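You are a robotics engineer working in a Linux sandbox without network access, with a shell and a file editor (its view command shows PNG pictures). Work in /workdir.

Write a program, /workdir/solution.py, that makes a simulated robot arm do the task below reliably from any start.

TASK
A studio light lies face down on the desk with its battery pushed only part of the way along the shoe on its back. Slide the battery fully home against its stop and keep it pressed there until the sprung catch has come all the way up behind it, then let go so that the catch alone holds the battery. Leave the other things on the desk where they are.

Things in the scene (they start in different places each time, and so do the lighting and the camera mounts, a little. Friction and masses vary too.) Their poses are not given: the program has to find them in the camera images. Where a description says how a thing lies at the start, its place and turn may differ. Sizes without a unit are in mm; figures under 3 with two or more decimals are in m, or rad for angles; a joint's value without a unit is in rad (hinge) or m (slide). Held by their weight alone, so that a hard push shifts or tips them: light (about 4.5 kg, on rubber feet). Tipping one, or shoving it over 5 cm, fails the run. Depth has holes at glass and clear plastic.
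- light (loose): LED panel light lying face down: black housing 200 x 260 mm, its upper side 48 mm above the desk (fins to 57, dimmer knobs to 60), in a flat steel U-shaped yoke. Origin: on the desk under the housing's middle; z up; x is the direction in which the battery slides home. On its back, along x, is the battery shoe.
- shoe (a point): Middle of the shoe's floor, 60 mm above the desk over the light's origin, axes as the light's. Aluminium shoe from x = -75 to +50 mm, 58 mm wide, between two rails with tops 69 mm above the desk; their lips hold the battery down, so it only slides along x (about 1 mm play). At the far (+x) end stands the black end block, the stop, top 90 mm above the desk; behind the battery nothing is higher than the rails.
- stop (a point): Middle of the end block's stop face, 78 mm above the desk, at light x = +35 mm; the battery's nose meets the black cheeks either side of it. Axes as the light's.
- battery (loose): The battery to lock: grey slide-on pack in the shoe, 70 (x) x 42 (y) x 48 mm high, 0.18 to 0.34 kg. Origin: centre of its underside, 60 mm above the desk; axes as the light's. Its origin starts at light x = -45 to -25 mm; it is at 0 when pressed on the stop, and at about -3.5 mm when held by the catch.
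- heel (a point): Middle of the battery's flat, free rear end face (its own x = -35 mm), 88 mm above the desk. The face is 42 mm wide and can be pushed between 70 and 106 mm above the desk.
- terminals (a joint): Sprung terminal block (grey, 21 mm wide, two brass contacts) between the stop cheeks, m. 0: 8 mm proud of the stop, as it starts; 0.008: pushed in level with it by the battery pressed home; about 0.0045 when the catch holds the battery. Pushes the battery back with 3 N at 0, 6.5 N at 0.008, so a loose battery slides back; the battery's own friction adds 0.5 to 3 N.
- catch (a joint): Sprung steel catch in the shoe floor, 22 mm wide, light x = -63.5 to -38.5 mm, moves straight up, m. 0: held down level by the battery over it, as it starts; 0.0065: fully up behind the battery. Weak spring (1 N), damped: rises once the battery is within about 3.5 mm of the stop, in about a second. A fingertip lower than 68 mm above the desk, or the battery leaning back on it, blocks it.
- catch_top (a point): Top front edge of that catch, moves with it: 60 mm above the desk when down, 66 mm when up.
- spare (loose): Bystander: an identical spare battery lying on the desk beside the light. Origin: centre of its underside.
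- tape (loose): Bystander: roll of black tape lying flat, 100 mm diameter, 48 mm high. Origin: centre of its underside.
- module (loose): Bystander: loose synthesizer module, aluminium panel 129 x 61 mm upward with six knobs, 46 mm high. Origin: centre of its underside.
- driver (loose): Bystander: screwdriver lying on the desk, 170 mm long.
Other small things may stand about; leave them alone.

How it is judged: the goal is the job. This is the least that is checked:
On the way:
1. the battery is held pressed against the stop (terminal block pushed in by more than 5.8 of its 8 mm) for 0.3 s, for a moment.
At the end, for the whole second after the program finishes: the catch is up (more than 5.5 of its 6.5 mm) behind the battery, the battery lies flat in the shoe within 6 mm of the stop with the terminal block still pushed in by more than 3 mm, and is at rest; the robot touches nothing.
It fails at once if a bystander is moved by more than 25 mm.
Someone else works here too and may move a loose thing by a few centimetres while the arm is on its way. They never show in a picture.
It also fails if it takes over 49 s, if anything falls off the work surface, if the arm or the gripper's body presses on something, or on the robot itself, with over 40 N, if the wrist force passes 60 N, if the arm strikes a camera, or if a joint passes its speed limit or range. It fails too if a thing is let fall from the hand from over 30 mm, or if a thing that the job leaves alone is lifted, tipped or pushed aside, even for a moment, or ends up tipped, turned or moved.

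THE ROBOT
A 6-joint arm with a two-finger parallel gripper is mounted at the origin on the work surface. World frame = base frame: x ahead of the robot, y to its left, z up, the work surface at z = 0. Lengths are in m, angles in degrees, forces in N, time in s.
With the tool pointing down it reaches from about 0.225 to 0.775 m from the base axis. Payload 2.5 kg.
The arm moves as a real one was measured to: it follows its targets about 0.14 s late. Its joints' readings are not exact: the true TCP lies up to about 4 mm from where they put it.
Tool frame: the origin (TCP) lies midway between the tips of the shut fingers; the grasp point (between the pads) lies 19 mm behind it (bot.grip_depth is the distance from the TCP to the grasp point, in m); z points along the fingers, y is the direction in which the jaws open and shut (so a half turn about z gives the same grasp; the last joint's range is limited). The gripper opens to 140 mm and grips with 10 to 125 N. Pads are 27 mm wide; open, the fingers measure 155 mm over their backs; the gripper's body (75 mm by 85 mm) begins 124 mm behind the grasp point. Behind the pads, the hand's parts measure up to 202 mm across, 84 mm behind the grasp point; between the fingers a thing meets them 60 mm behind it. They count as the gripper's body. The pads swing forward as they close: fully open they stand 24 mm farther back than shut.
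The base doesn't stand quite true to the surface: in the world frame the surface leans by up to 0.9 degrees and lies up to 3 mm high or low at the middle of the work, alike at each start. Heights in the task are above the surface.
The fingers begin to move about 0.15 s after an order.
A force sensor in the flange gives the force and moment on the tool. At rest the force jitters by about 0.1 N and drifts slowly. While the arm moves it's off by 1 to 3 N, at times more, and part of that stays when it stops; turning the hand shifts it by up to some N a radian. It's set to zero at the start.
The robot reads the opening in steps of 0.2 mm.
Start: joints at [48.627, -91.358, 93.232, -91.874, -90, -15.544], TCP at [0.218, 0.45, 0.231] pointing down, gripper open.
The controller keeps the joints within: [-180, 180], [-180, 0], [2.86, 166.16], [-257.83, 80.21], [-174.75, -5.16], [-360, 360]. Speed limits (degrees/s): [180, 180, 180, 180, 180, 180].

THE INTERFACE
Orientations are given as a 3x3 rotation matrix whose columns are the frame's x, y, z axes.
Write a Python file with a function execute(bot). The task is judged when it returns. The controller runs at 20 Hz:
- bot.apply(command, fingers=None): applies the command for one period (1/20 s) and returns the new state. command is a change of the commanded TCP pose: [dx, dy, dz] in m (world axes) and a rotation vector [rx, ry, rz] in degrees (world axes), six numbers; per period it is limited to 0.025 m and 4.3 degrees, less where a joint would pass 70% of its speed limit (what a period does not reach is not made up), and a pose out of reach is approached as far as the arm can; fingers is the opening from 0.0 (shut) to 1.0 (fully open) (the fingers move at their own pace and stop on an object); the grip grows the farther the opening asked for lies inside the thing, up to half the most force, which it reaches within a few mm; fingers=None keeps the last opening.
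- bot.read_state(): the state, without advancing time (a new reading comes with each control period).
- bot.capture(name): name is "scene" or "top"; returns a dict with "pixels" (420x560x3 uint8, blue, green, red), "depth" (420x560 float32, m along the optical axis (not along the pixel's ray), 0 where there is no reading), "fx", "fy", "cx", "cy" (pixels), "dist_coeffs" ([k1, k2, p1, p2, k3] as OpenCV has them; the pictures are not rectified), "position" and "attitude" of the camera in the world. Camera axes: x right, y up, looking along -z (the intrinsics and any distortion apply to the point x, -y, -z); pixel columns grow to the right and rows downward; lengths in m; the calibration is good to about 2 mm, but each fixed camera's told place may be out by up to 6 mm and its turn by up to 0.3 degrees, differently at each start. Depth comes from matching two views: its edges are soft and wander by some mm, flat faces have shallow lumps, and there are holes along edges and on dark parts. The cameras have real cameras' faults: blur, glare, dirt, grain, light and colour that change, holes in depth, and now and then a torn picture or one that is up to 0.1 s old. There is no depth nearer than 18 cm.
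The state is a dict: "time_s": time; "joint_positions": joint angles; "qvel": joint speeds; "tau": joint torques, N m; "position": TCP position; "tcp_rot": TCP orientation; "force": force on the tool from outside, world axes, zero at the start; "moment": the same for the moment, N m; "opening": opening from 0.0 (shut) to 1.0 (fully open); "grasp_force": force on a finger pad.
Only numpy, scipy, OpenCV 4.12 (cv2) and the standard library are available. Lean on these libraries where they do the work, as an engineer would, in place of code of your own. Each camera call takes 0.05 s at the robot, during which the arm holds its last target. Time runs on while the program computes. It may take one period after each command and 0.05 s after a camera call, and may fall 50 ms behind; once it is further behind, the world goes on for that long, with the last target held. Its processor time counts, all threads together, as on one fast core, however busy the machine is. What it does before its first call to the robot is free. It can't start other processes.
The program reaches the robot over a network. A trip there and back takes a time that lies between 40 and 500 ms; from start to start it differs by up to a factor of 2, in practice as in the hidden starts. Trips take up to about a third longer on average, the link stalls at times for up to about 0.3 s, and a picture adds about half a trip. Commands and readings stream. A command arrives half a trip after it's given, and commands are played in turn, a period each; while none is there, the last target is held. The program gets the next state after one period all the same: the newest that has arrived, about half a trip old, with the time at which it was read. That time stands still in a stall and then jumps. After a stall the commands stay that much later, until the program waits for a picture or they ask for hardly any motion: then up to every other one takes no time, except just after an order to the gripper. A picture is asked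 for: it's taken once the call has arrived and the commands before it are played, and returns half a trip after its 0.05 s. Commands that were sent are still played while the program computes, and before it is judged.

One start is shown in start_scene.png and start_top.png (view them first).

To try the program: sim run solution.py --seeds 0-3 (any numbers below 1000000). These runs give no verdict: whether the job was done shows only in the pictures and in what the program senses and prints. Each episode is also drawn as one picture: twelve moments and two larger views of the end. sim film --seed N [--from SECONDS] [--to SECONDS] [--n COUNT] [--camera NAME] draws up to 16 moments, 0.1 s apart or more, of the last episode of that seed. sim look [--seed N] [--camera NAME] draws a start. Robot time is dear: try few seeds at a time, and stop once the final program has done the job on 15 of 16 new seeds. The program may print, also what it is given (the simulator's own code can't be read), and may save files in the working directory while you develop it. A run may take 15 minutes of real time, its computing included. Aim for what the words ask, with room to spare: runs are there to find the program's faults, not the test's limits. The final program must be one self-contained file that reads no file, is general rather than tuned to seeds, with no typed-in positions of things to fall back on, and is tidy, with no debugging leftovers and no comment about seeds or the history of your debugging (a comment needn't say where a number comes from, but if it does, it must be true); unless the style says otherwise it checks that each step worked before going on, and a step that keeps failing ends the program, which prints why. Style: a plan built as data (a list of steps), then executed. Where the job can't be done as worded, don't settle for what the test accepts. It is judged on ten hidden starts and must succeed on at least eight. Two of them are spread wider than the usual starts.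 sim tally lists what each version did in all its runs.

View /workdir/start_scene.png

View /workdir/start_top.png

```bash
cd /workdir; ls -la; sim --help; sim run --help; sim look --help; sim film --help; nproc; python -V; python -c "import matplotlib"
```

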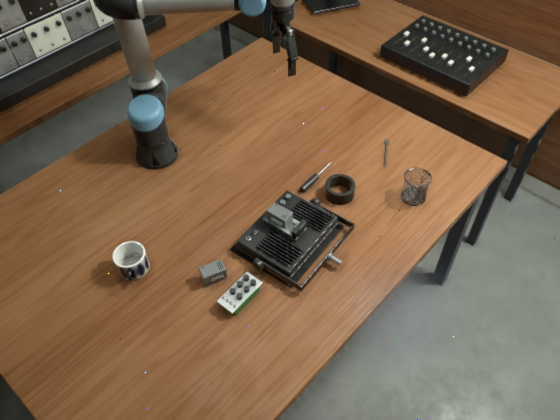

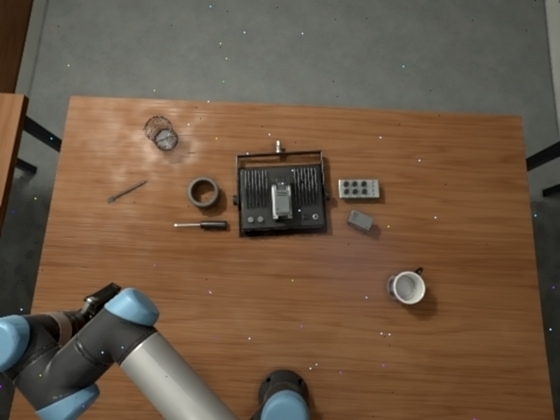

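```text
total 536
drwxr-xr-x  3 agent agent   4096 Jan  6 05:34 .
drwxr-xr-x 23 root  root    4096 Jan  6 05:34 ..
drwxr-xr-x  2 agent agent   4096 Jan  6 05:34 pics
-rw-r--r--  1 agent agent 280111 Jan  1  1970 start_scene.png
-rw-r--r--  1 agent agent 252312 Jan  1  1970 start_top.png
usage: sim [-h] {run,look,film,tally} ...

positional arguments:
  {run,look,film,tally}

options:
  -h, --help            show this help message and exit
usage: sim run [-h] [--seeds SEEDS] [--film] program

positional arguments:
  program

options:
  -h, --help     show this help message and exit
  --seeds SEEDS
  --film
usage: sim look [-h] [--seed SEED] [--camera CAMERA]

options:
  -h, --help       show this help message and exit
  --seed SEED
  --camera CAMERA
usage: sim film [-h] [--seed SEED] [--from START] [--to STOP] [--n N]
                [--camera CAMERA]

options:
  -h, --help       show this help message and exit
  --seed SEED
  --from START
  --to STOP
  --n N
  --camera CAMERA
4
Python 3.13.15
Traceback (most recent call last):
  File "<string>", line 1, in <module>
    import matplotlib
ModuleNotFoundError: No module named 'matplotlib'
```

```bash
cd /workdir; mkdir -p data; cat > grab.py <<'E'
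import numpy as np, pickle, time, os
def execute(bot):
    out={'top':[], 'scene':[]}
    print(bot.read_state())
    for i in range(4):
        for c in out:
            out[c].append(bot.capture(c)); print(c, bot.read_state()['time_s'])
    k=int(abs(out['top'][0]['position'][0])*1e7)
    pickle.dump(out,open(f'data/g{k}.pkl','wb')); print(k)
    for c in out: print({a:b for a,b in out[c][0].items() if a not in('pixels','depth')})
E
sim run grab.py --seeds 0-3; ls data pics; sim tally
```

```text
seed 0: ran (2.36 s)
  peaks (forces smoothed over 0.04 s; joint_speed as a share of its limit): {'wrist_N': 0.03, 'joint_speed': 0.0}
  printed:
    {'time_s': 0.0, 'joint_positions': array([ 48.62692807, -91.35812043,  93.23169242, -91.87378245,
           -90.00021046, -15.54480335]), 'qvel': array([ 0.03479525, -0.01973788, -0.09560036, -0.03211735, -0.07482453,
            0.00966864]), 'tau': array([-2.42658762e-01, -2.19494370e+01, -2.37321205e+01, -2.67735510e+00,
           -3.35768460e-03,  7.88490397e-03]), 'position': array([0.21784078, 0.45005983, 0.23119886]), 'tcp_rot': array([[ 4.35675245e-01,  9.00103928e-01,  5.18429206e-06],
           [ 9.00103928e-01, -4.35675245e-01,  3.28614259e-07],
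           [ 2.55445470e-06,  4.52323254e-06, -1.00000000e+00]]), 'force': array([0., 0., 0.]), 'moment': array([-4.12336059e-05, -5.80170008e-04,  3.50950871e-04]), 'grasp_force': 0.0, 'opening': 1.0004499999999998}
    top 0.1083
    scene 0.2417
    top 0.375
    scene 0.5083
    top 0.6333
    scene 0.7667
    top 0.9
    scene 1.0333
    3115588
    {'fx': 372.50500000000005, 'fy': 372.50500000000005, 'cx': 279.5, 'cy': 209.5, 'dist_coeffs': array([-0.05,  0.06,  0.  ,  0.  ,  0.  ]), 'position': array([0.31155884, 0.05219285, 1.19526839]), 'attitude': array([[-0.02421073,  0.97660718, -0.21366388],
           [-0.99966497, -0.02169338,  0.01411896],
           [ 0.00915358,  0.21393413,  0.9768052 ]])}
    {'fx': 534.1700000000001, 'fy': 533.925, 'cx': 279.12666666666667, 'cy': 208.36833333333334, 'dist_coeffs': array([0., 0., 0., 0., 0.]), 'position': array([ 1.26871621, -0.69173822,  1.36831635]), 'attitude': array([[ 0.72753228, -0.52797894,  0.4381039 ],
           [ 0.68593718,  0.57250003, -0.44914798],
           [-0.01367382,  0.6272814 ,  0.77867263]])}
seed 1: ran (2.4 s)
  peaks (forces smoothed over 0.04 s; joint_speed as a share of its limit): {'wrist_N': 0.03, 'joint_speed': 0.0}
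  printed:
    {'time_s': 0.0, 'joint_positions': array([ 48.62692807, -91.35812043,  93.23169242, -91.87378245,
           -90.00021046, -15.5441158 ]), 'qvel': array([-0.01481496,  0.01523386, -0.08501936, -0.00524539,  0.06322519,
            0.07226533]), 'tau': array([-2.38405053e-01, -2.19751592e+01, -2.37224120e+01, -2.67444204e+00,
            1.83182655e-02,  1.83053256e-02]), 'position': array([0.21784078, 0.45005983, 0.23119886]), 'tcp_rot': array([[ 4.35686047e-01,  9.00098699e-01,  5.18429206e-06],
           [ 9.00098699e-01, -4.35686047e-01,  3.28614259e-07],
           [ 2.55450898e-06,  4.52320189e-06, -1.00000000e+00]]), 'force': array([0., 0., 0.]), 'moment': array([0.0067245 , 0.00448274, 0.00253387]), 'grasp_force': 0.0, 'opening': 1.0004499999999998}
    top 0.1083
    scene 0.25
    top 0.3833
    scene 0.525
    top 0.6583
    scene 0.8
    top 0.925
    scene 1.075
    2933892
    {'fx': 372.50500000000005, 'fy': 372.50500000000005, 'cx': 279.5, 'cy': 209.5, 'dist_coeffs': array([-0.05,  0.06,  0.  ,  0.  ,  0.  ]), 'position': array([0.29338924, 0.06269069, 1.21705312]), 'attitude': array([[-0.03902126,  0.97466296, -0.22024862],
           [-0.99923429, -0.03743103,  0.01139052],
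           [ 0.00285779,  0.22052445,  0.97537726]])}
    {'fx': 534.1700000000001, 'fy': 533.925, 'cx': 279.12666666666667, 'cy': 208.36833333333334, 'dist_coeffs': array([0., 0., 0., 0., 0.]), 'position': array([ 1.27153794, -0.71582012,  1.33173698]), 'attitude': array([[ 0.7357621 , -0.51337537,  0.4417011 ],
           [ 0.67716804,  0.56719097, -0.46876203],
           [-0.009878  ,  0.64400321,  0.76495902]])}
seed 2: ran (2.19 s)
  peaks (forces smoothed over 0.04 s; joint_speed as a share of its limit): {'wrist_N': 0.03, 'joint_speed': 0.0}
  printed:
    {'time_s': 0.0, 'joint_positions': array([ 48.62692807, -91.35812043,  93.23169242, -91.87378245,
           -90.00021046, -15.5441158 ]), 'qvel': array([-0.02376124, -0.02955726,  0.02186323,  0.0236245 ,  0.02846365,
           -0.04308247]), 'tau': array([-2.42588295e-01, -2.19924499e+01, -2.37328870e+01, -2.67774614e+00,
           -1.57779831e-03, -1.40911026e-02]), 'position': array([0.21784078, 0.45005983, 0.23119886]), 'tcp_rot': array([[ 4.35686047e-01,  9.00098699e-01,  5.18429206e-06],
           [ 9.00098699e-01, -4.35686047e-01,  3.28614259e-07],
           [ 2.55450898e-06,  4.52320189e-06, -1.00000000e+00]]), 'force': array([0., 0., 0.]), 'moment': array([-0.00010323,  0.00097692,  0.00073669]), 'grasp_force': 0.0, 'opening': 1.0004499999999998}
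    top 0.0917
    scene 0.2083
    top 0.3167
    scene 0.425
    top 0.5333
    scene 0.6417
    top 0.7583
    scene 0.875
    3047257
    {'fx': 372.50500000000005, 'fy': 372.50500000000005, 'cx': 279.5, 'cy': 209.5, 'dist_coeffs': array([-0.05,  0.06,  0.  ,  0.  ,  0.  ]), 'position': array([0.30472571, 0.07924067, 1.22362988]), 'attitude': array([[-0.09902959,  0.97137302, -0.21593425],
           [-0.99497215, -0.09339839,  0.0361546 ],
           [ 0.0149517 ,  0.21842894,  0.97573831]])}
    {'fx': 534.1700000000001, 'fy': 533.925, 'cx': 279.12666666666667, 'cy': 208.36833333333334, 'dist_coeffs': array([0., 0., 0., 0., 0.]), 'position': array([ 1.2872675 , -0.68436579,  1.35288778]), 'attitude': array([[ 0.73029533, -0.51824642,  0.44507232],
           [ 0.6824082 ,  0.58341418, -0.44039408],
           [-0.03142885,  0.62533875,  0.77972026]])}
seed 3: ran (2.38 s)
  peaks (forces smoothed over 0.04 s; joint_speed as a share of its limit): {'wrist_N': 0.03, 'joint_speed': 0.0}
  printed:
    {'time_s': 0.0, 'joint_positions': array([ 48.62692807, -91.35812043,  93.23169242, -91.87378245,
           -89.99952291, -15.5441158 ]), 'qvel': array([-0.0355758 ,  0.0384319 , -0.01590654,  0.03790517, -0.02917841,
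           -0.0262353 ]), 'tau': array([-2.59005877e-01, -2.20215000e+01, -2.37373062e+01, -2.65573940e+00,
            7.67858084e-03, -2.77432547e-03]), 'position': array([0.21783769, 0.45006255, 0.23119886]), 'tcp_rot': array([[ 4.35686047e-01,  9.00098699e-01, -3.82076945e-06],
           [ 9.00098699e-01, -4.35686047e-01,  8.26012529e-06],
           [ 5.77027209e-06, -7.03789095e-06, -1.00000000e+00]]), 'force': array([0., 0., 0.]), 'moment': array([-0.00529383,  0.00082916,  0.00403562]), 'grasp_force': 0.0, 'opening': 1.0004499999999998}
    top 0.1083
    scene 0.2417
    top 0.375
    scene 0.5
    top 0.6417
    scene 0.7833
    top 0.9083
    scene 1.0583
    3187935
    {'fx': 372.50500000000005, 'fy': 372.50500000000005, 'cx': 279.5, 'cy': 209.5, 'dist_coeffs': array([-0.05,  0.06,  0.  ,  0.  ,  0.  ]), 'position': array([0.31879351, 0.06322737, 1.22235196]), 'attitude': array([[ 2.29737476e-02,  9.82089899e-01, -1.87007049e-01],
           [-9.99722473e-01,  2.35434685e-02,  8.25801920e-04],
           [ 5.21380629e-03,  1.86936178e-01,  9.82358225e-01]])}
    {'fx': 534.1700000000001, 'fy': 533.925, 'cx': 279.12666666666667, 'cy': 208.36833333333334, 'dist_coeffs': array([0., 0., 0., 0., 0.]), 'position': array([ 1.2871137 , -0.70116785,  1.35527418]), 'attitude': array([[ 0.72578425, -0.52730531,  0.44179898],
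           [ 0.68765941,  0.57387116, -0.44474311],
           [-0.01902029,  0.62659477,  0.7791131 ]])}
4 run
data:
g2933892.pkl
g3047257.pkl
g3115588.pkl
g3187935.pkl

pics:
version 1, grab.py: 4 runs, on seeds 0-3; peak wrist force 0 N, highest fall 0 mm, largest shift of a thing to be left alone 0 mm
The program as it stands hasn't run.
```

```bash
cd /workdir; cat > viz.py <<'E'
import numpy as np, pickle, glob, cv2
def cloud(c,d=None):
    d=c['depth'] if d is None else d
    K=np.array([[c['fx'],0,c['cx']],[0,c['fy'],c['cy']],[0,0,1]])
    v,u=np.mgrid[:420,:560]
    n=cv2.undistortPoints(np.stack([u,v],-1).reshape(-1,1,2).astype(float),K,c['dist_coeffs']).reshape(420,560,2)
    p=np.stack([n[...,0]*d,-n[...,1]*d,-d],-1)
    return p@c['attitude'].T+c['position']
def proj(c,P):
    K=np.array([[c['fx'],0,c['cx']],[0,c['fy'],c['cy']],[0,0,1]])
    q=(np.atleast_2d(P)-c['position'])@c['attitude']*[1,-1,-1]
    return cv2.projectPoints(q,np.zeros(3),np.zeros(3),K,c['dist_coeffs'])[0][:,0]
if __name__=='__main__':
  rows=[]
  for f in sorted(glob.glob('data/g*.pkl')):
    D=pickle.load(open(f,'rb')); row=[]
    P=cloud(D['top'][0]); m=(P[...,2]>.04)&(P[...,2]<.065)&(P[...,0]>.3)&(abs(P[...,1])<.3); ctr=np.median(P[m],0); print(ctr)
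    for n in D:
        c=D[n][0]; P=cloud(c); u,v=proj(c,ctr)[0].astype(int); r=60
        z=cv2.applyColorMap(np.clip(P[...,2]/.12*255,0,255).astype('u1'),cv2.COLORMAP_TURBO); z[c['depth']==0]=255
        for im,it in((c['pixels'],cv2.INTER_CUBIC),(z,0)): row.append(cv2.resize(im[v-r:v+r,u-r:u+r],None,fx=4,fy=4,interpolation=it))
    rows.append(np.hstack(row))
  cv2.imwrite('v.png',np.vstack(rows))
E
python viz.py; sim look --seed 5; ls pics
```

View /workdir/v.png

```text
[0.5551161  0.06708725 0.04578224]
[ 0.50494857 -0.03225774  0.05002198]
[0.6634193  0.03891513 0.04769353]
[ 0.51040965 -0.03503496  0.05358122]
picture: /workdir/pics/look_1.png
look_1.png
```

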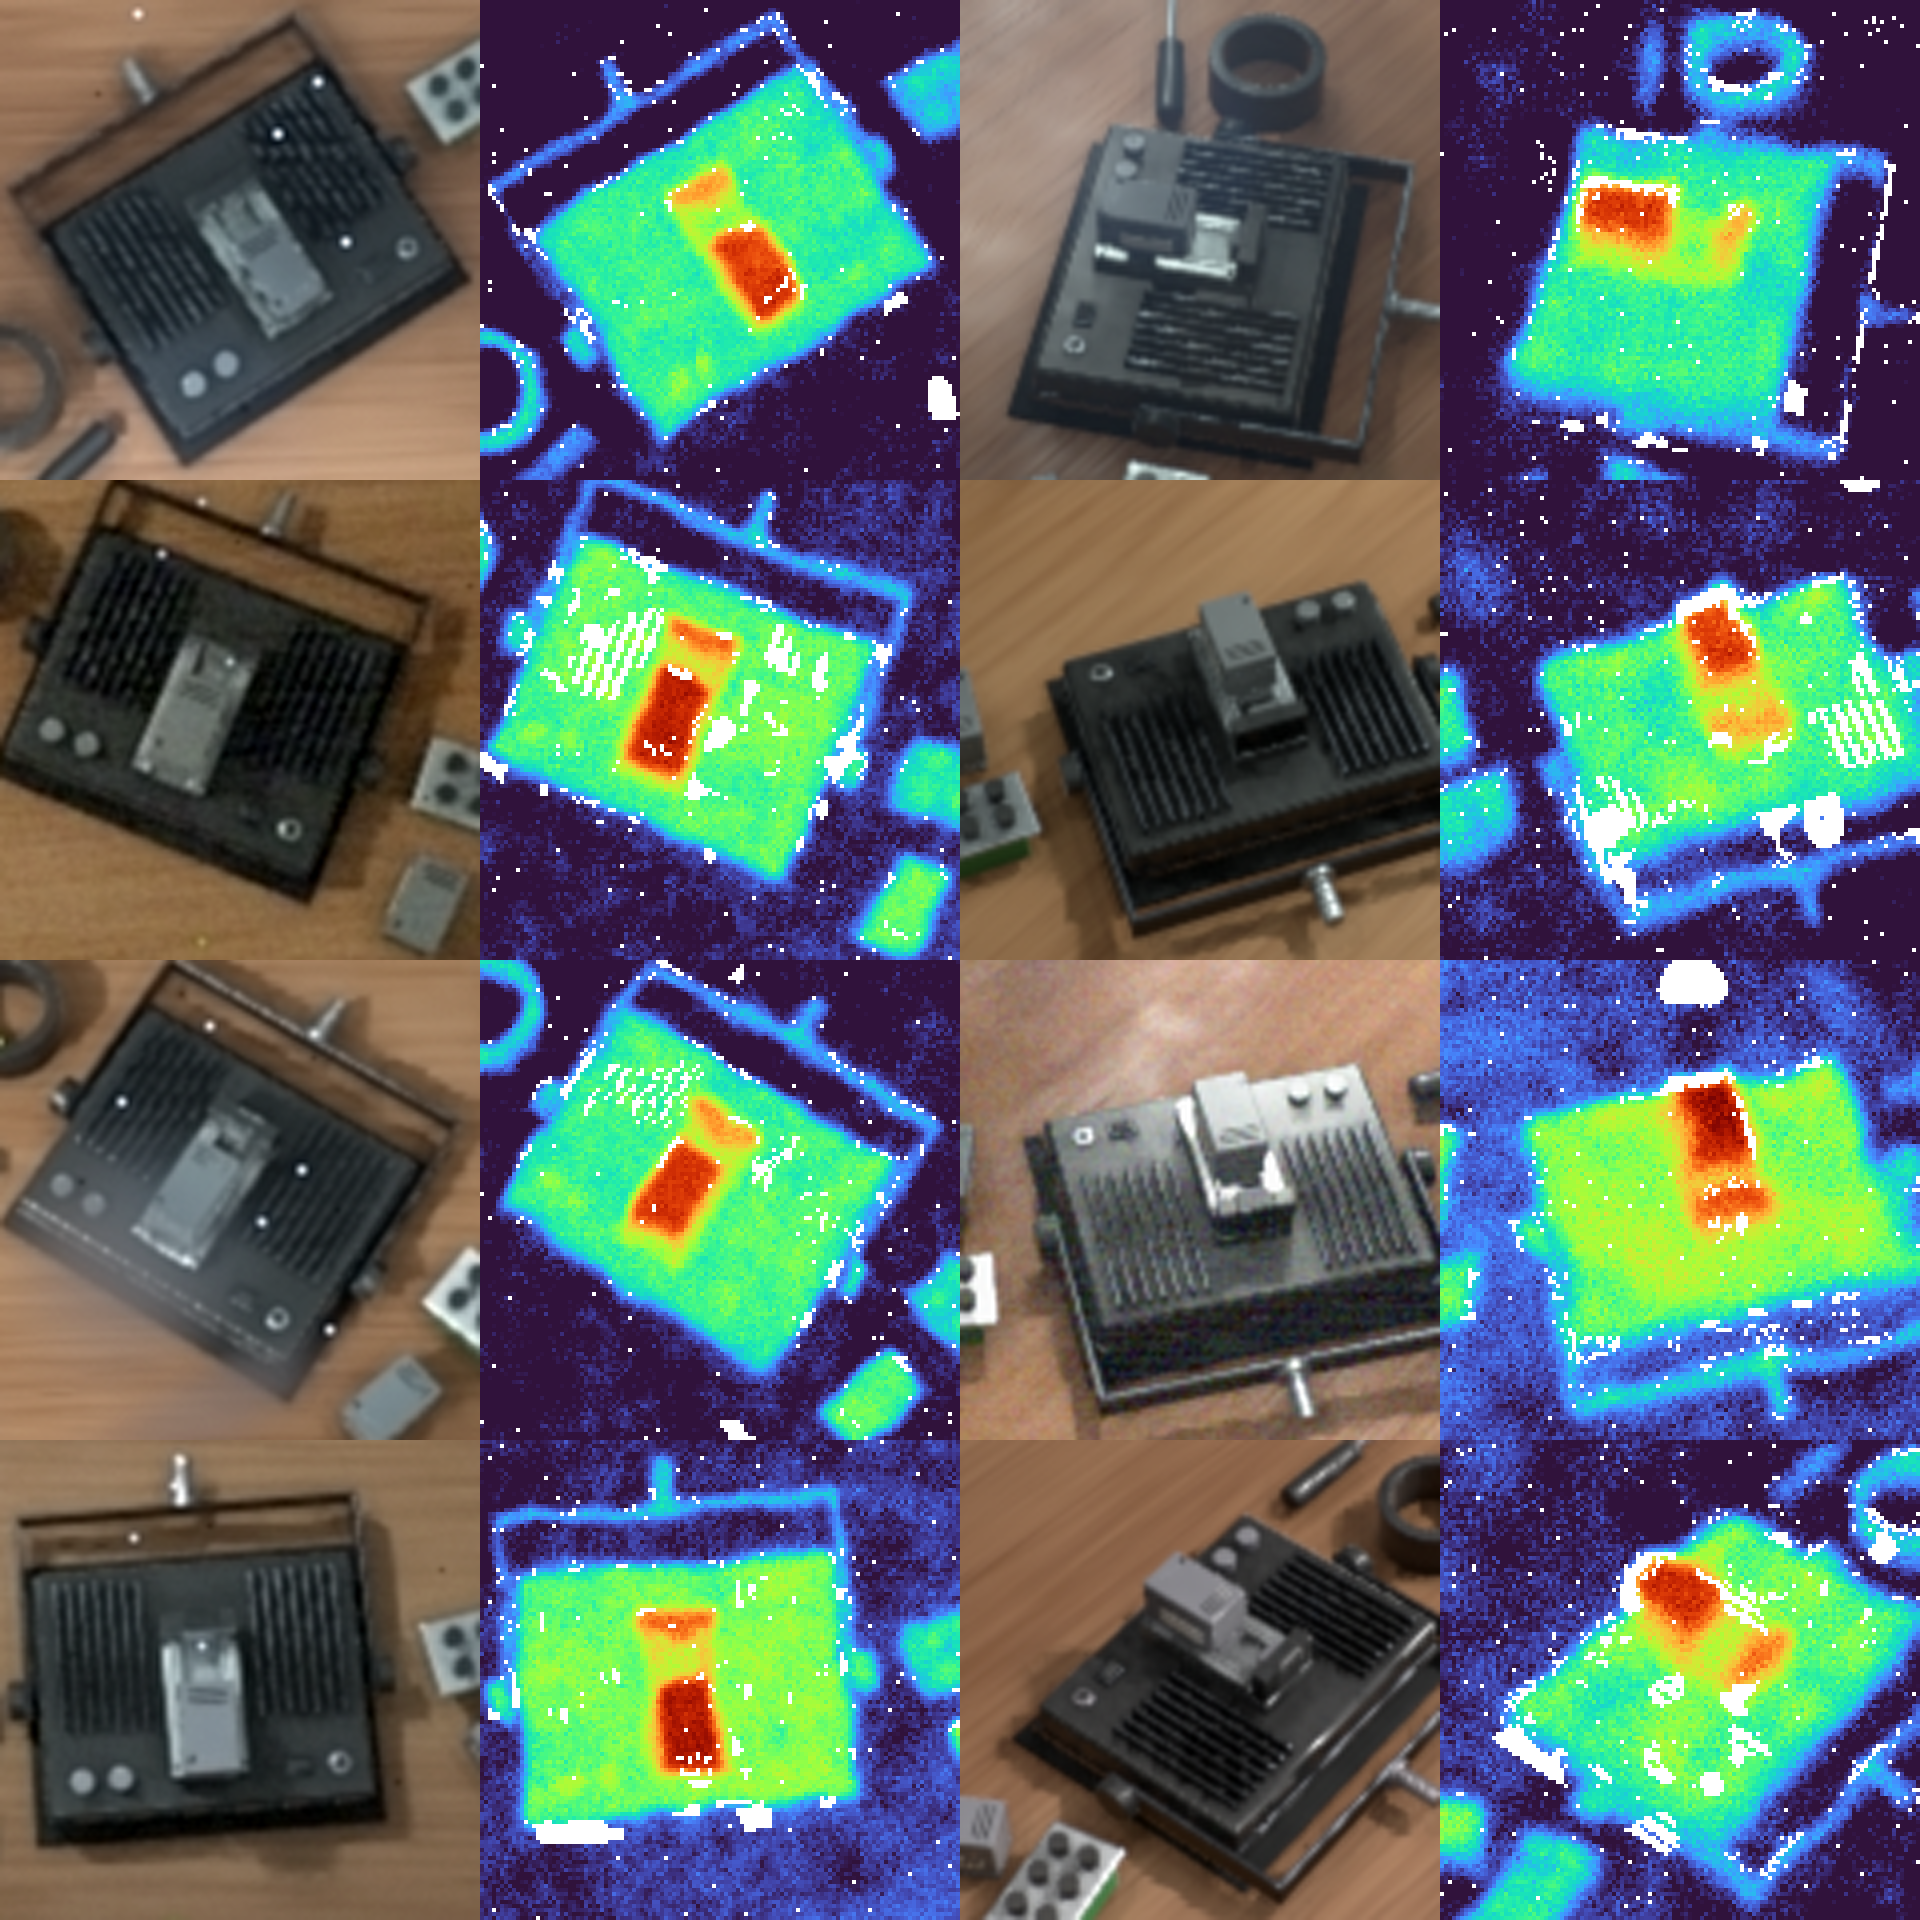

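View /workdir/pics/look_1.png

```bash
cd /workdir; cat > a1.py <<'E'
from viz import *
np.set_printoptions(precision=4,suppress=True,linewidth=200)
for f in sorted(glob.glob('data/g*.pkl')):
    D=pickle.load(open(f,'rb'))
    for n in D:
      for c in D[n][:3]:
        P=cloud(c)[c['depth']>0]
        Q=P[(P[:,0]>.15)&(P[:,0]<.85)&(abs(P[:,1])<.45)]
        m=abs(Q[:,2])<.02
        A=np.c_[Q[:,0]-.55,Q[:,1],np.ones(len(Q))]
        for t in(.008,.005,.005):
            w=np.linalg.lstsq(A[m],Q[m,2],rcond=None)[0]; h=Q[:,2]-A@w; m=abs(h)<t
        b=(h>.098)&(h<.12)&(Q[:,0]>.35)&(abs(Q[:,1])<.2)
        print(f,n,'slope deg',np.degrees(w[:2]),'z0 %.1f sd %.1f'%(w[2]*1e3,h[m].std()*1e3),b.sum(),Q[b,:2].mean(0),np.median(h[b]).round(4))
E
python a1.py
```

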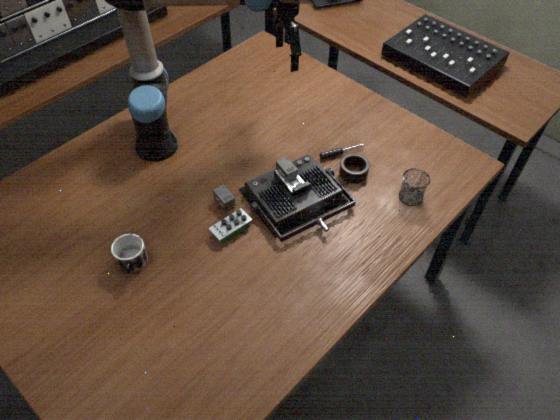

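```text
data/g2933892.pkl top slope deg [-0.6737 -0.4222] z0 -4.0 sd 2.5 224 [0.5209 0.044 ] 0.1054
data/g2933892.pkl top slope deg [-0.6423 -0.3744] z0 -3.8 sd 2.5 229 [0.522  0.0458] 0.1054
data/g2933892.pkl top slope deg [-0.6621 -0.3831] z0 -4.1 sd 2.5 241 [0.5198 0.0452] 0.1043
data/g2933892.pkl scene slope deg [-0.5268 -0.4577] z0 -6.3 sd 2.7 195 [0.5332 0.0294] 0.1065
data/g2933892.pkl scene slope deg [-0.5201 -0.417 ] z0 -5.8 sd 2.7 194 [0.5319 0.0288] 0.1055
data/g2933892.pkl scene slope deg [-0.4776 -0.3788] z0 -6.3 sd 2.7 196 [0.5334 0.0302] 0.1054
data/g3047257.pkl top slope deg [-0.4595 -0.5854] z0 0.6 sd 2.5 266 [0.5007 0.015 ] 0.1074
data/g3047257.pkl top slope deg [-0.4323 -0.619 ] z0 0.7 sd 2.5 288 [0.5018 0.0125] 0.108
data/g3047257.pkl top slope deg [-0.4382 -0.5985] z0 0.7 sd 2.5 286 [0.4991 0.0146] 0.1082
data/g3047257.pkl scene slope deg [-0.7882 -0.2481] z0 -2.9 sd 2.7 140 [0.4992 0.0168] 0.1033
data/g3047257.pkl scene slope deg [-0.7041 -0.2778] z0 -3.2 sd 2.7 169 [0.4997 0.0182] 0.105
data/g3047257.pkl scene slope deg [-0.7306 -0.401 ] z0 -3.2 sd 2.6 160 [0.4988 0.0192] 0.1045
data/g3115588.pkl top slope deg [-0.538  -0.5627] z0 0.1 sd 2.5 228 [0.6599 0.0761] 0.105
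data/g3115588.pkl top slope deg [-0.5606 -0.5587] z0 0.0 sd 2.4 227 [0.6607 0.0759] 0.1046
data/g3115588.pkl top slope deg [-0.5195 -0.5432] z0 0.1 sd 2.4 216 [0.6597 0.0756] 0.1044
data/g3115588.pkl scene slope deg [-0.6895 -0.3719] z0 10.3 sd 2.7 164 [0.6617 0.0775] 0.1048
data/g3115588.pkl scene slope deg [-0.6585 -0.3978] z0 10.3 sd 2.7 198 [0.6644 0.0729] 0.1068
data/g3115588.pkl scene slope deg [-0.688  -0.3762] z0 10.2 sd 2.7 183 [0.6603 0.0779] 0.1038
data/g3187935.pkl top slope deg [-0.6267 -0.8149] z0 4.4 sd 2.5 226 [ 0.4695 -0.0022] 0.106
data/g3187935.pkl top slope deg [-0.6211 -0.8356] z0 4.6 sd 2.5 219 [ 0.4712 -0.0005] 0.1051
data/g3187935.pkl top slope deg [-0.6184 -0.8172] z0 4.4 sd 2.5 221 [ 0.4707 -0.001 ] 0.1063
data/g3187935.pkl scene slope deg [-0.6385 -0.7349] z0 -0.6 sd 2.7 168 [ 0.4753 -0.0029] 0.1042
data/g3187935.pkl scene slope deg [-0.4936 -0.7422] z0 -1.0 sd 2.7 139 [ 0.4785 -0.0082] 0.1023
data/g3187935.pkl scene slope deg [-0.4987 -0.7266] z0 -0.7 sd 2.7 129 [ 0.4794 -0.0066] 0.103
```

```bash
cd /workdir; cat > a2.py <<'E'
from viz import *
from scipy import ndimage as ni
S={n:np.zeros((2,200,200)) for n in('top','scene')}
for f in sorted(glob.glob('data/g*.pkl')):
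    D=pickle.load(open(f,'rb'))
    for n in ['top']:
        P=np.vstack([cloud(c)[c['depth']>0] for c in D[n]])
        Q=P[(P[:,0]>.25)&(P[:,0]<.92)&(abs(P[:,1])<.4)]
        m=abs(Q[:,2])<.02
        A=np.c_[Q[:,0]-.55,Q[:,1],np.ones(len(Q))]
        for t in(.008,.005,.005):
            w=np.linalg.lstsq(A[m],Q[m,2],rcond=None)[0]; h=Q[:,2]-A@w; m=abs(h)<t
        g=np.zeros((500,500),'u1'); q=Q[(h>.03)&(h<.12)]; g[(q[:,1]/.002+250).astype(int),(q[:,0]/.002).astype(int)]=1
        el=lambda k:cv2.getStructuringElement(2,(k,k))
        g=cv2.morphologyEx(g,cv2.MORPH_CLOSE,el(5)); g=ni.binary_fill_holes(g).astype('u1'); g=cv2.morphologyEx(g,cv2.MORPH_OPEN,el(61))
        r=cv2.minAreaRect(cv2.findNonZero(g)); print(r)
        a=np.radians((r[2]+45)%90-45); o=np.array([r[0][0]+.5,r[0][1]-249.5])*.002
        L=(Q[:,:2]-o)@np.array([[np.cos(a),-np.sin(a)],[np.sin(a),np.cos(a)]])
        ij=np.round(L/.002+100).astype(int); k=(ij>=0).all(1)&(ij<200).all(1)
        np.add.at(S[n][0],tuple(ij[k].T),h[k]); np.add.at(S[n][1],tuple(ij[k].T),1)
H=S['top'][0]/np.maximum(S['top'][1],1)*1e3
cv2.imwrite('v.png',cv2.resize(cv2.applyColorMap(np.clip(H/120*255,0,255).astype('u1'),cv2.COLORMAP_TURBO)[::-1,::-1],None,fx=4,fy=4,interpolation=0))
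print('x, y=0',[(2*i-200,int(v)) for i,v in enumerate(H[:,95:106].mean(1))][40:])
print('x, y=80',[(2*i-200,int(v)) for i,v in enumerate(H[:,55:70].mean(1))][40:190])
print('y, x=50',[(2*i-200,int(v)) for i,v in enumerate(H[119:124].mean(0))][20:180])
E
python a2.py
```

View /workdir/v.png

```text
((278.69964599609375, 278.20587158203125), (102.36649322509766, 135.429443359375), 29.93151092529297)
((265.2803955078125, 249.71719360351562), (133.2189178466797, 102.81331634521484), 61.26020431518555)
((343.23077392578125, 281.84613037109375), (136.4562530517578, 103.17424011230469), 56.3099365234375)
((255.5972900390625, 247.86282348632812), (101.41499328613281, 134.52041625976562), 5.273896217346191)
x, y=0 [(-120, 2), (-118, 3), (-116, 3), (-114, 3), (-112, 4), (-110, 6), (-108, 8), (-106, 13), (-104, 19), (-102, 27), (-100, 32), (-98, 38), (-96, 43), (-94, 41), (-92, 46), (-90, 47), (-88, 43), (-86, 48), (-84, 48), (-82, 44), (-80, 50), (-78, 54), (-76, 61), (-74, 67), (-72, 76), (-70, 84), (-68, 91), (-66, 91), (-64, 92), (-62, 97), (-60, 102), (-58, 105), (-56, 106), (-54, 106), (-52, 106), (-50, 107), (-48, 97), (-46, 106), (-44, 106), (-42, 106), (-40, 106), (-38, 96), (-36, 104), (-34, 105), (-32, 104), (-30, 84), (-28, 105), (-26, 105), (-24, 105), (-22, 106), (-20, 105), (-18, 106), (-16, 107), (-14, 105), (-12, 106), (-10, 108), (-8, 103), (-6, 105), (-4, 102), (-2, 99), (0, 98), (2, 90), (4, 75), (6, 74), (8, 74), (10, 78), (12, 71), (14, 60), (16, 68), (18, 65), (20, 65), (22, 59), (24, 65), (26, 69), (28, 73), (30, 78), (32, 81), (34, 85), (36, 87), (38, 88), (40, 89), (42, 88), (44, 87), (46, 85), (48, 81), (50, 79), (52, 54), (54, 70), (56, 60), (58, 58), (60, 60), (62, 55), (64, 54), (66, 51), (68, 50), (70, 49), (72, 49), (74, 49), (76, 48), (78, 49), (80, 44), (82, 47), (84, 49), (86, 47), (88, 43), (90, 45), (92, 44), (94, 42), (96, 38), (98, 36), (100, 29), (102, 24), (104, 24), (106, 15), (108, 16), (110, 12), (112, 9), (114, 6), (116, 5), (118,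 1), (120, 1), (122, 0), (124, 0), (126, 0), (128, 0), (130, 0), (132, 0), (134, 0), (136, 0), (138, 0), (140, 0), (142, 3), (144, 7), (146, 11), (148, 18), (150, 24), (152, 25), (154, 30), (156, 31), (158, 29), (160, 28), (162, 22), (164, 24), (166, 23), (168, 19), (170, 21), (172, 20), (174, 21), (176, 20), (178, 20), (180, 18), (182, 22), (184, 16), (186, 20), (188, 16), (190, 18), (192, 14), (194, 12), (196, 11), (198, 11)]
x, y=80 [(-120, 0), (-118, 1), (-116, 2), (-114, 3), (-112, 4), (-110, 5), (-108, 5), (-106, 8), (-104, 10), (-102, 16), (-100, 23), (-98, 29), (-96, 38), (-94, 43), (-92, 44), (-90, 47), (-88, 48), (-86, 50), (-84, 49), (-82, 50), (-80, 50), (-78, 50), (-76, 50), (-74, 44), (-72, 51), (-70, 51), (-68, 47), (-66, 49), (-64, 42), (-62, 45), (-60, 48), (-58, 47), (-56, 47), (-54, 44), (-52, 43), (-50, 46), (-48, 47), (-46, 43), (-44, 46), (-42, 47), (-40, 46), (-38, 47), (-36, 47), (-34, 47), (-32, 44), (-30, 49), (-28, 50), (-26, 47), (-24, 50), (-22, 51), (-20, 51), (-18, 50), (-16, 51), (-14, 50), (-12, 51), (-10, 50), (-8, 51), (-6, 50), (-4, 51), (-2, 50), (0, 51), (2, 50), (4, 51), (6, 52), (8, 51), (10, 51), (12, 48), (14, 51), (16, 49), (18, 45), (20, 51), (22, 48), (24, 50), (26, 51), (28, 52), (30, 51), (32, 52), (34, 47), (36, 50), (38, 49), (40, 50), (42, 50), (44, 48), (46, 51), (48, 49), (50, 49), (52, 46), (54, 49), (56, 49), (58, 43), (60, 49), (62, 49), (64, 50), (66, 50), (68, 50), (70, 51), (72, 51), (74, 48), (76, 47), (78, 51), (80, 52), (82, 52), (84, 51), (86, 46), (88, 50), (90, 49), (92, 44), (94, 44), (96, 38), (98, 38), (100, 32), (102, 30), (104, 22), (106, 20), (108, 15), (110, 14), (112, 11), (114, 7), (116, 7), (118, 3), (120, 1), (122, 1), (124, 0), (126, 0), (128, 0), (130, -1), (132, -1), (134, 0), (136, 0), (138, -1), (140, 0), (142, 0), (144, 0), (146, 4), (148, 9), (150, 16), (152, 19), (154, 25), (156, 25), (158, 19), (160, 18), (162, 14), (164, 14), (166, 8), (168, 9), (170, 6), (172, 4), (174, 3), (176, 2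), (178, 1)]
y, x=50 [(-160, 1), (-158, 0), (-156, 1), (-154, 0), (-152, 4), (-150, 5), (-148, 10), (-146, 9), (-144, 13), (-142, 20), (-140, 20), (-138, 23), (-136, 24), (-134, 27), (-132, 28), (-130, 35), (-128, 36), (-126, 42), (-124, 43), (-122, 46), (-120, 45), (-118, 48), (-116, 47), (-114, 50), (-112, 50), (-110, 49), (-108, 50), (-106, 50), (-104, 50), (-102, 40), (-100, 50), (-98, 50), (-96, 49), (-94, 49), (-92, 49), (-90, 50), (-88, 48), (-86, 50), (-84, 50), (-82, 50), (-80, 50), (-78, 49), (-76, 49), (-74, 51), (-72, 50), (-70, 51), (-68, 50), (-66, 49), (-64, 50), (-62, 48), (-60, 50), (-58, 40), (-56, 48), (-54, 50), (-52, 49), (-50, 48), (-48, 50), (-46, 49), (-44, 49), (-42, 49), (-40, 49), (-38, 52), (-36, 52), (-34, 60), (-32, 59), (-30, 67), (-28, 64), (-26, 72), (-24, 76), (-22, 82), (-20, 83), (-18, 84), (-16, 87), (-14, 87), (-12, 88), (-10, 87), (-8, 87), (-6, 88), (-4, 88), (-2, 87), (0, 87), (2, 88), (4, 88), (6, 88), (8, 88), (10, 86), (12, 87), (14, 87), (16, 85), (18, 85), (20, 85), (22, 83), (24, 82), (26, 80), (28, 73), (30, 74), (32, 66), (34, 56), (36, 55), (38, 51), (40, 49), (42, 50), (44, 50), (46, 49), (48, 50), (50, 48), (52, 50), (54, 49), (56, 48), (58, 49), (60, 49), (62, 50), (64, 49), (66, 49), (68, 50), (70, 39), (72, 39), (74, 48), (76, 49), (78, 51), (80, 50), (82, 50), (84, 51), (86, 51), (88, 52), (90, 51), (92, 50), (94, 51), (96, 50), (98, 51), (100, 50), (102, 49), (104, 48), (106, 51), (108, 51), (110, 51), (112, 50), (114, 40), (116, 48), (118, 49), (120, 47), (122, 47), (124, 44), (126, 43), (128, 39), (130, 37), (132, 33), (134, 25), (136, 26), (138, 22), (140, 19), (142, 19), (144, 18), (146, 14), (148, 12), (150, 7), (152, 6), (154, 2), (156, 2), (158, 0)]
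```

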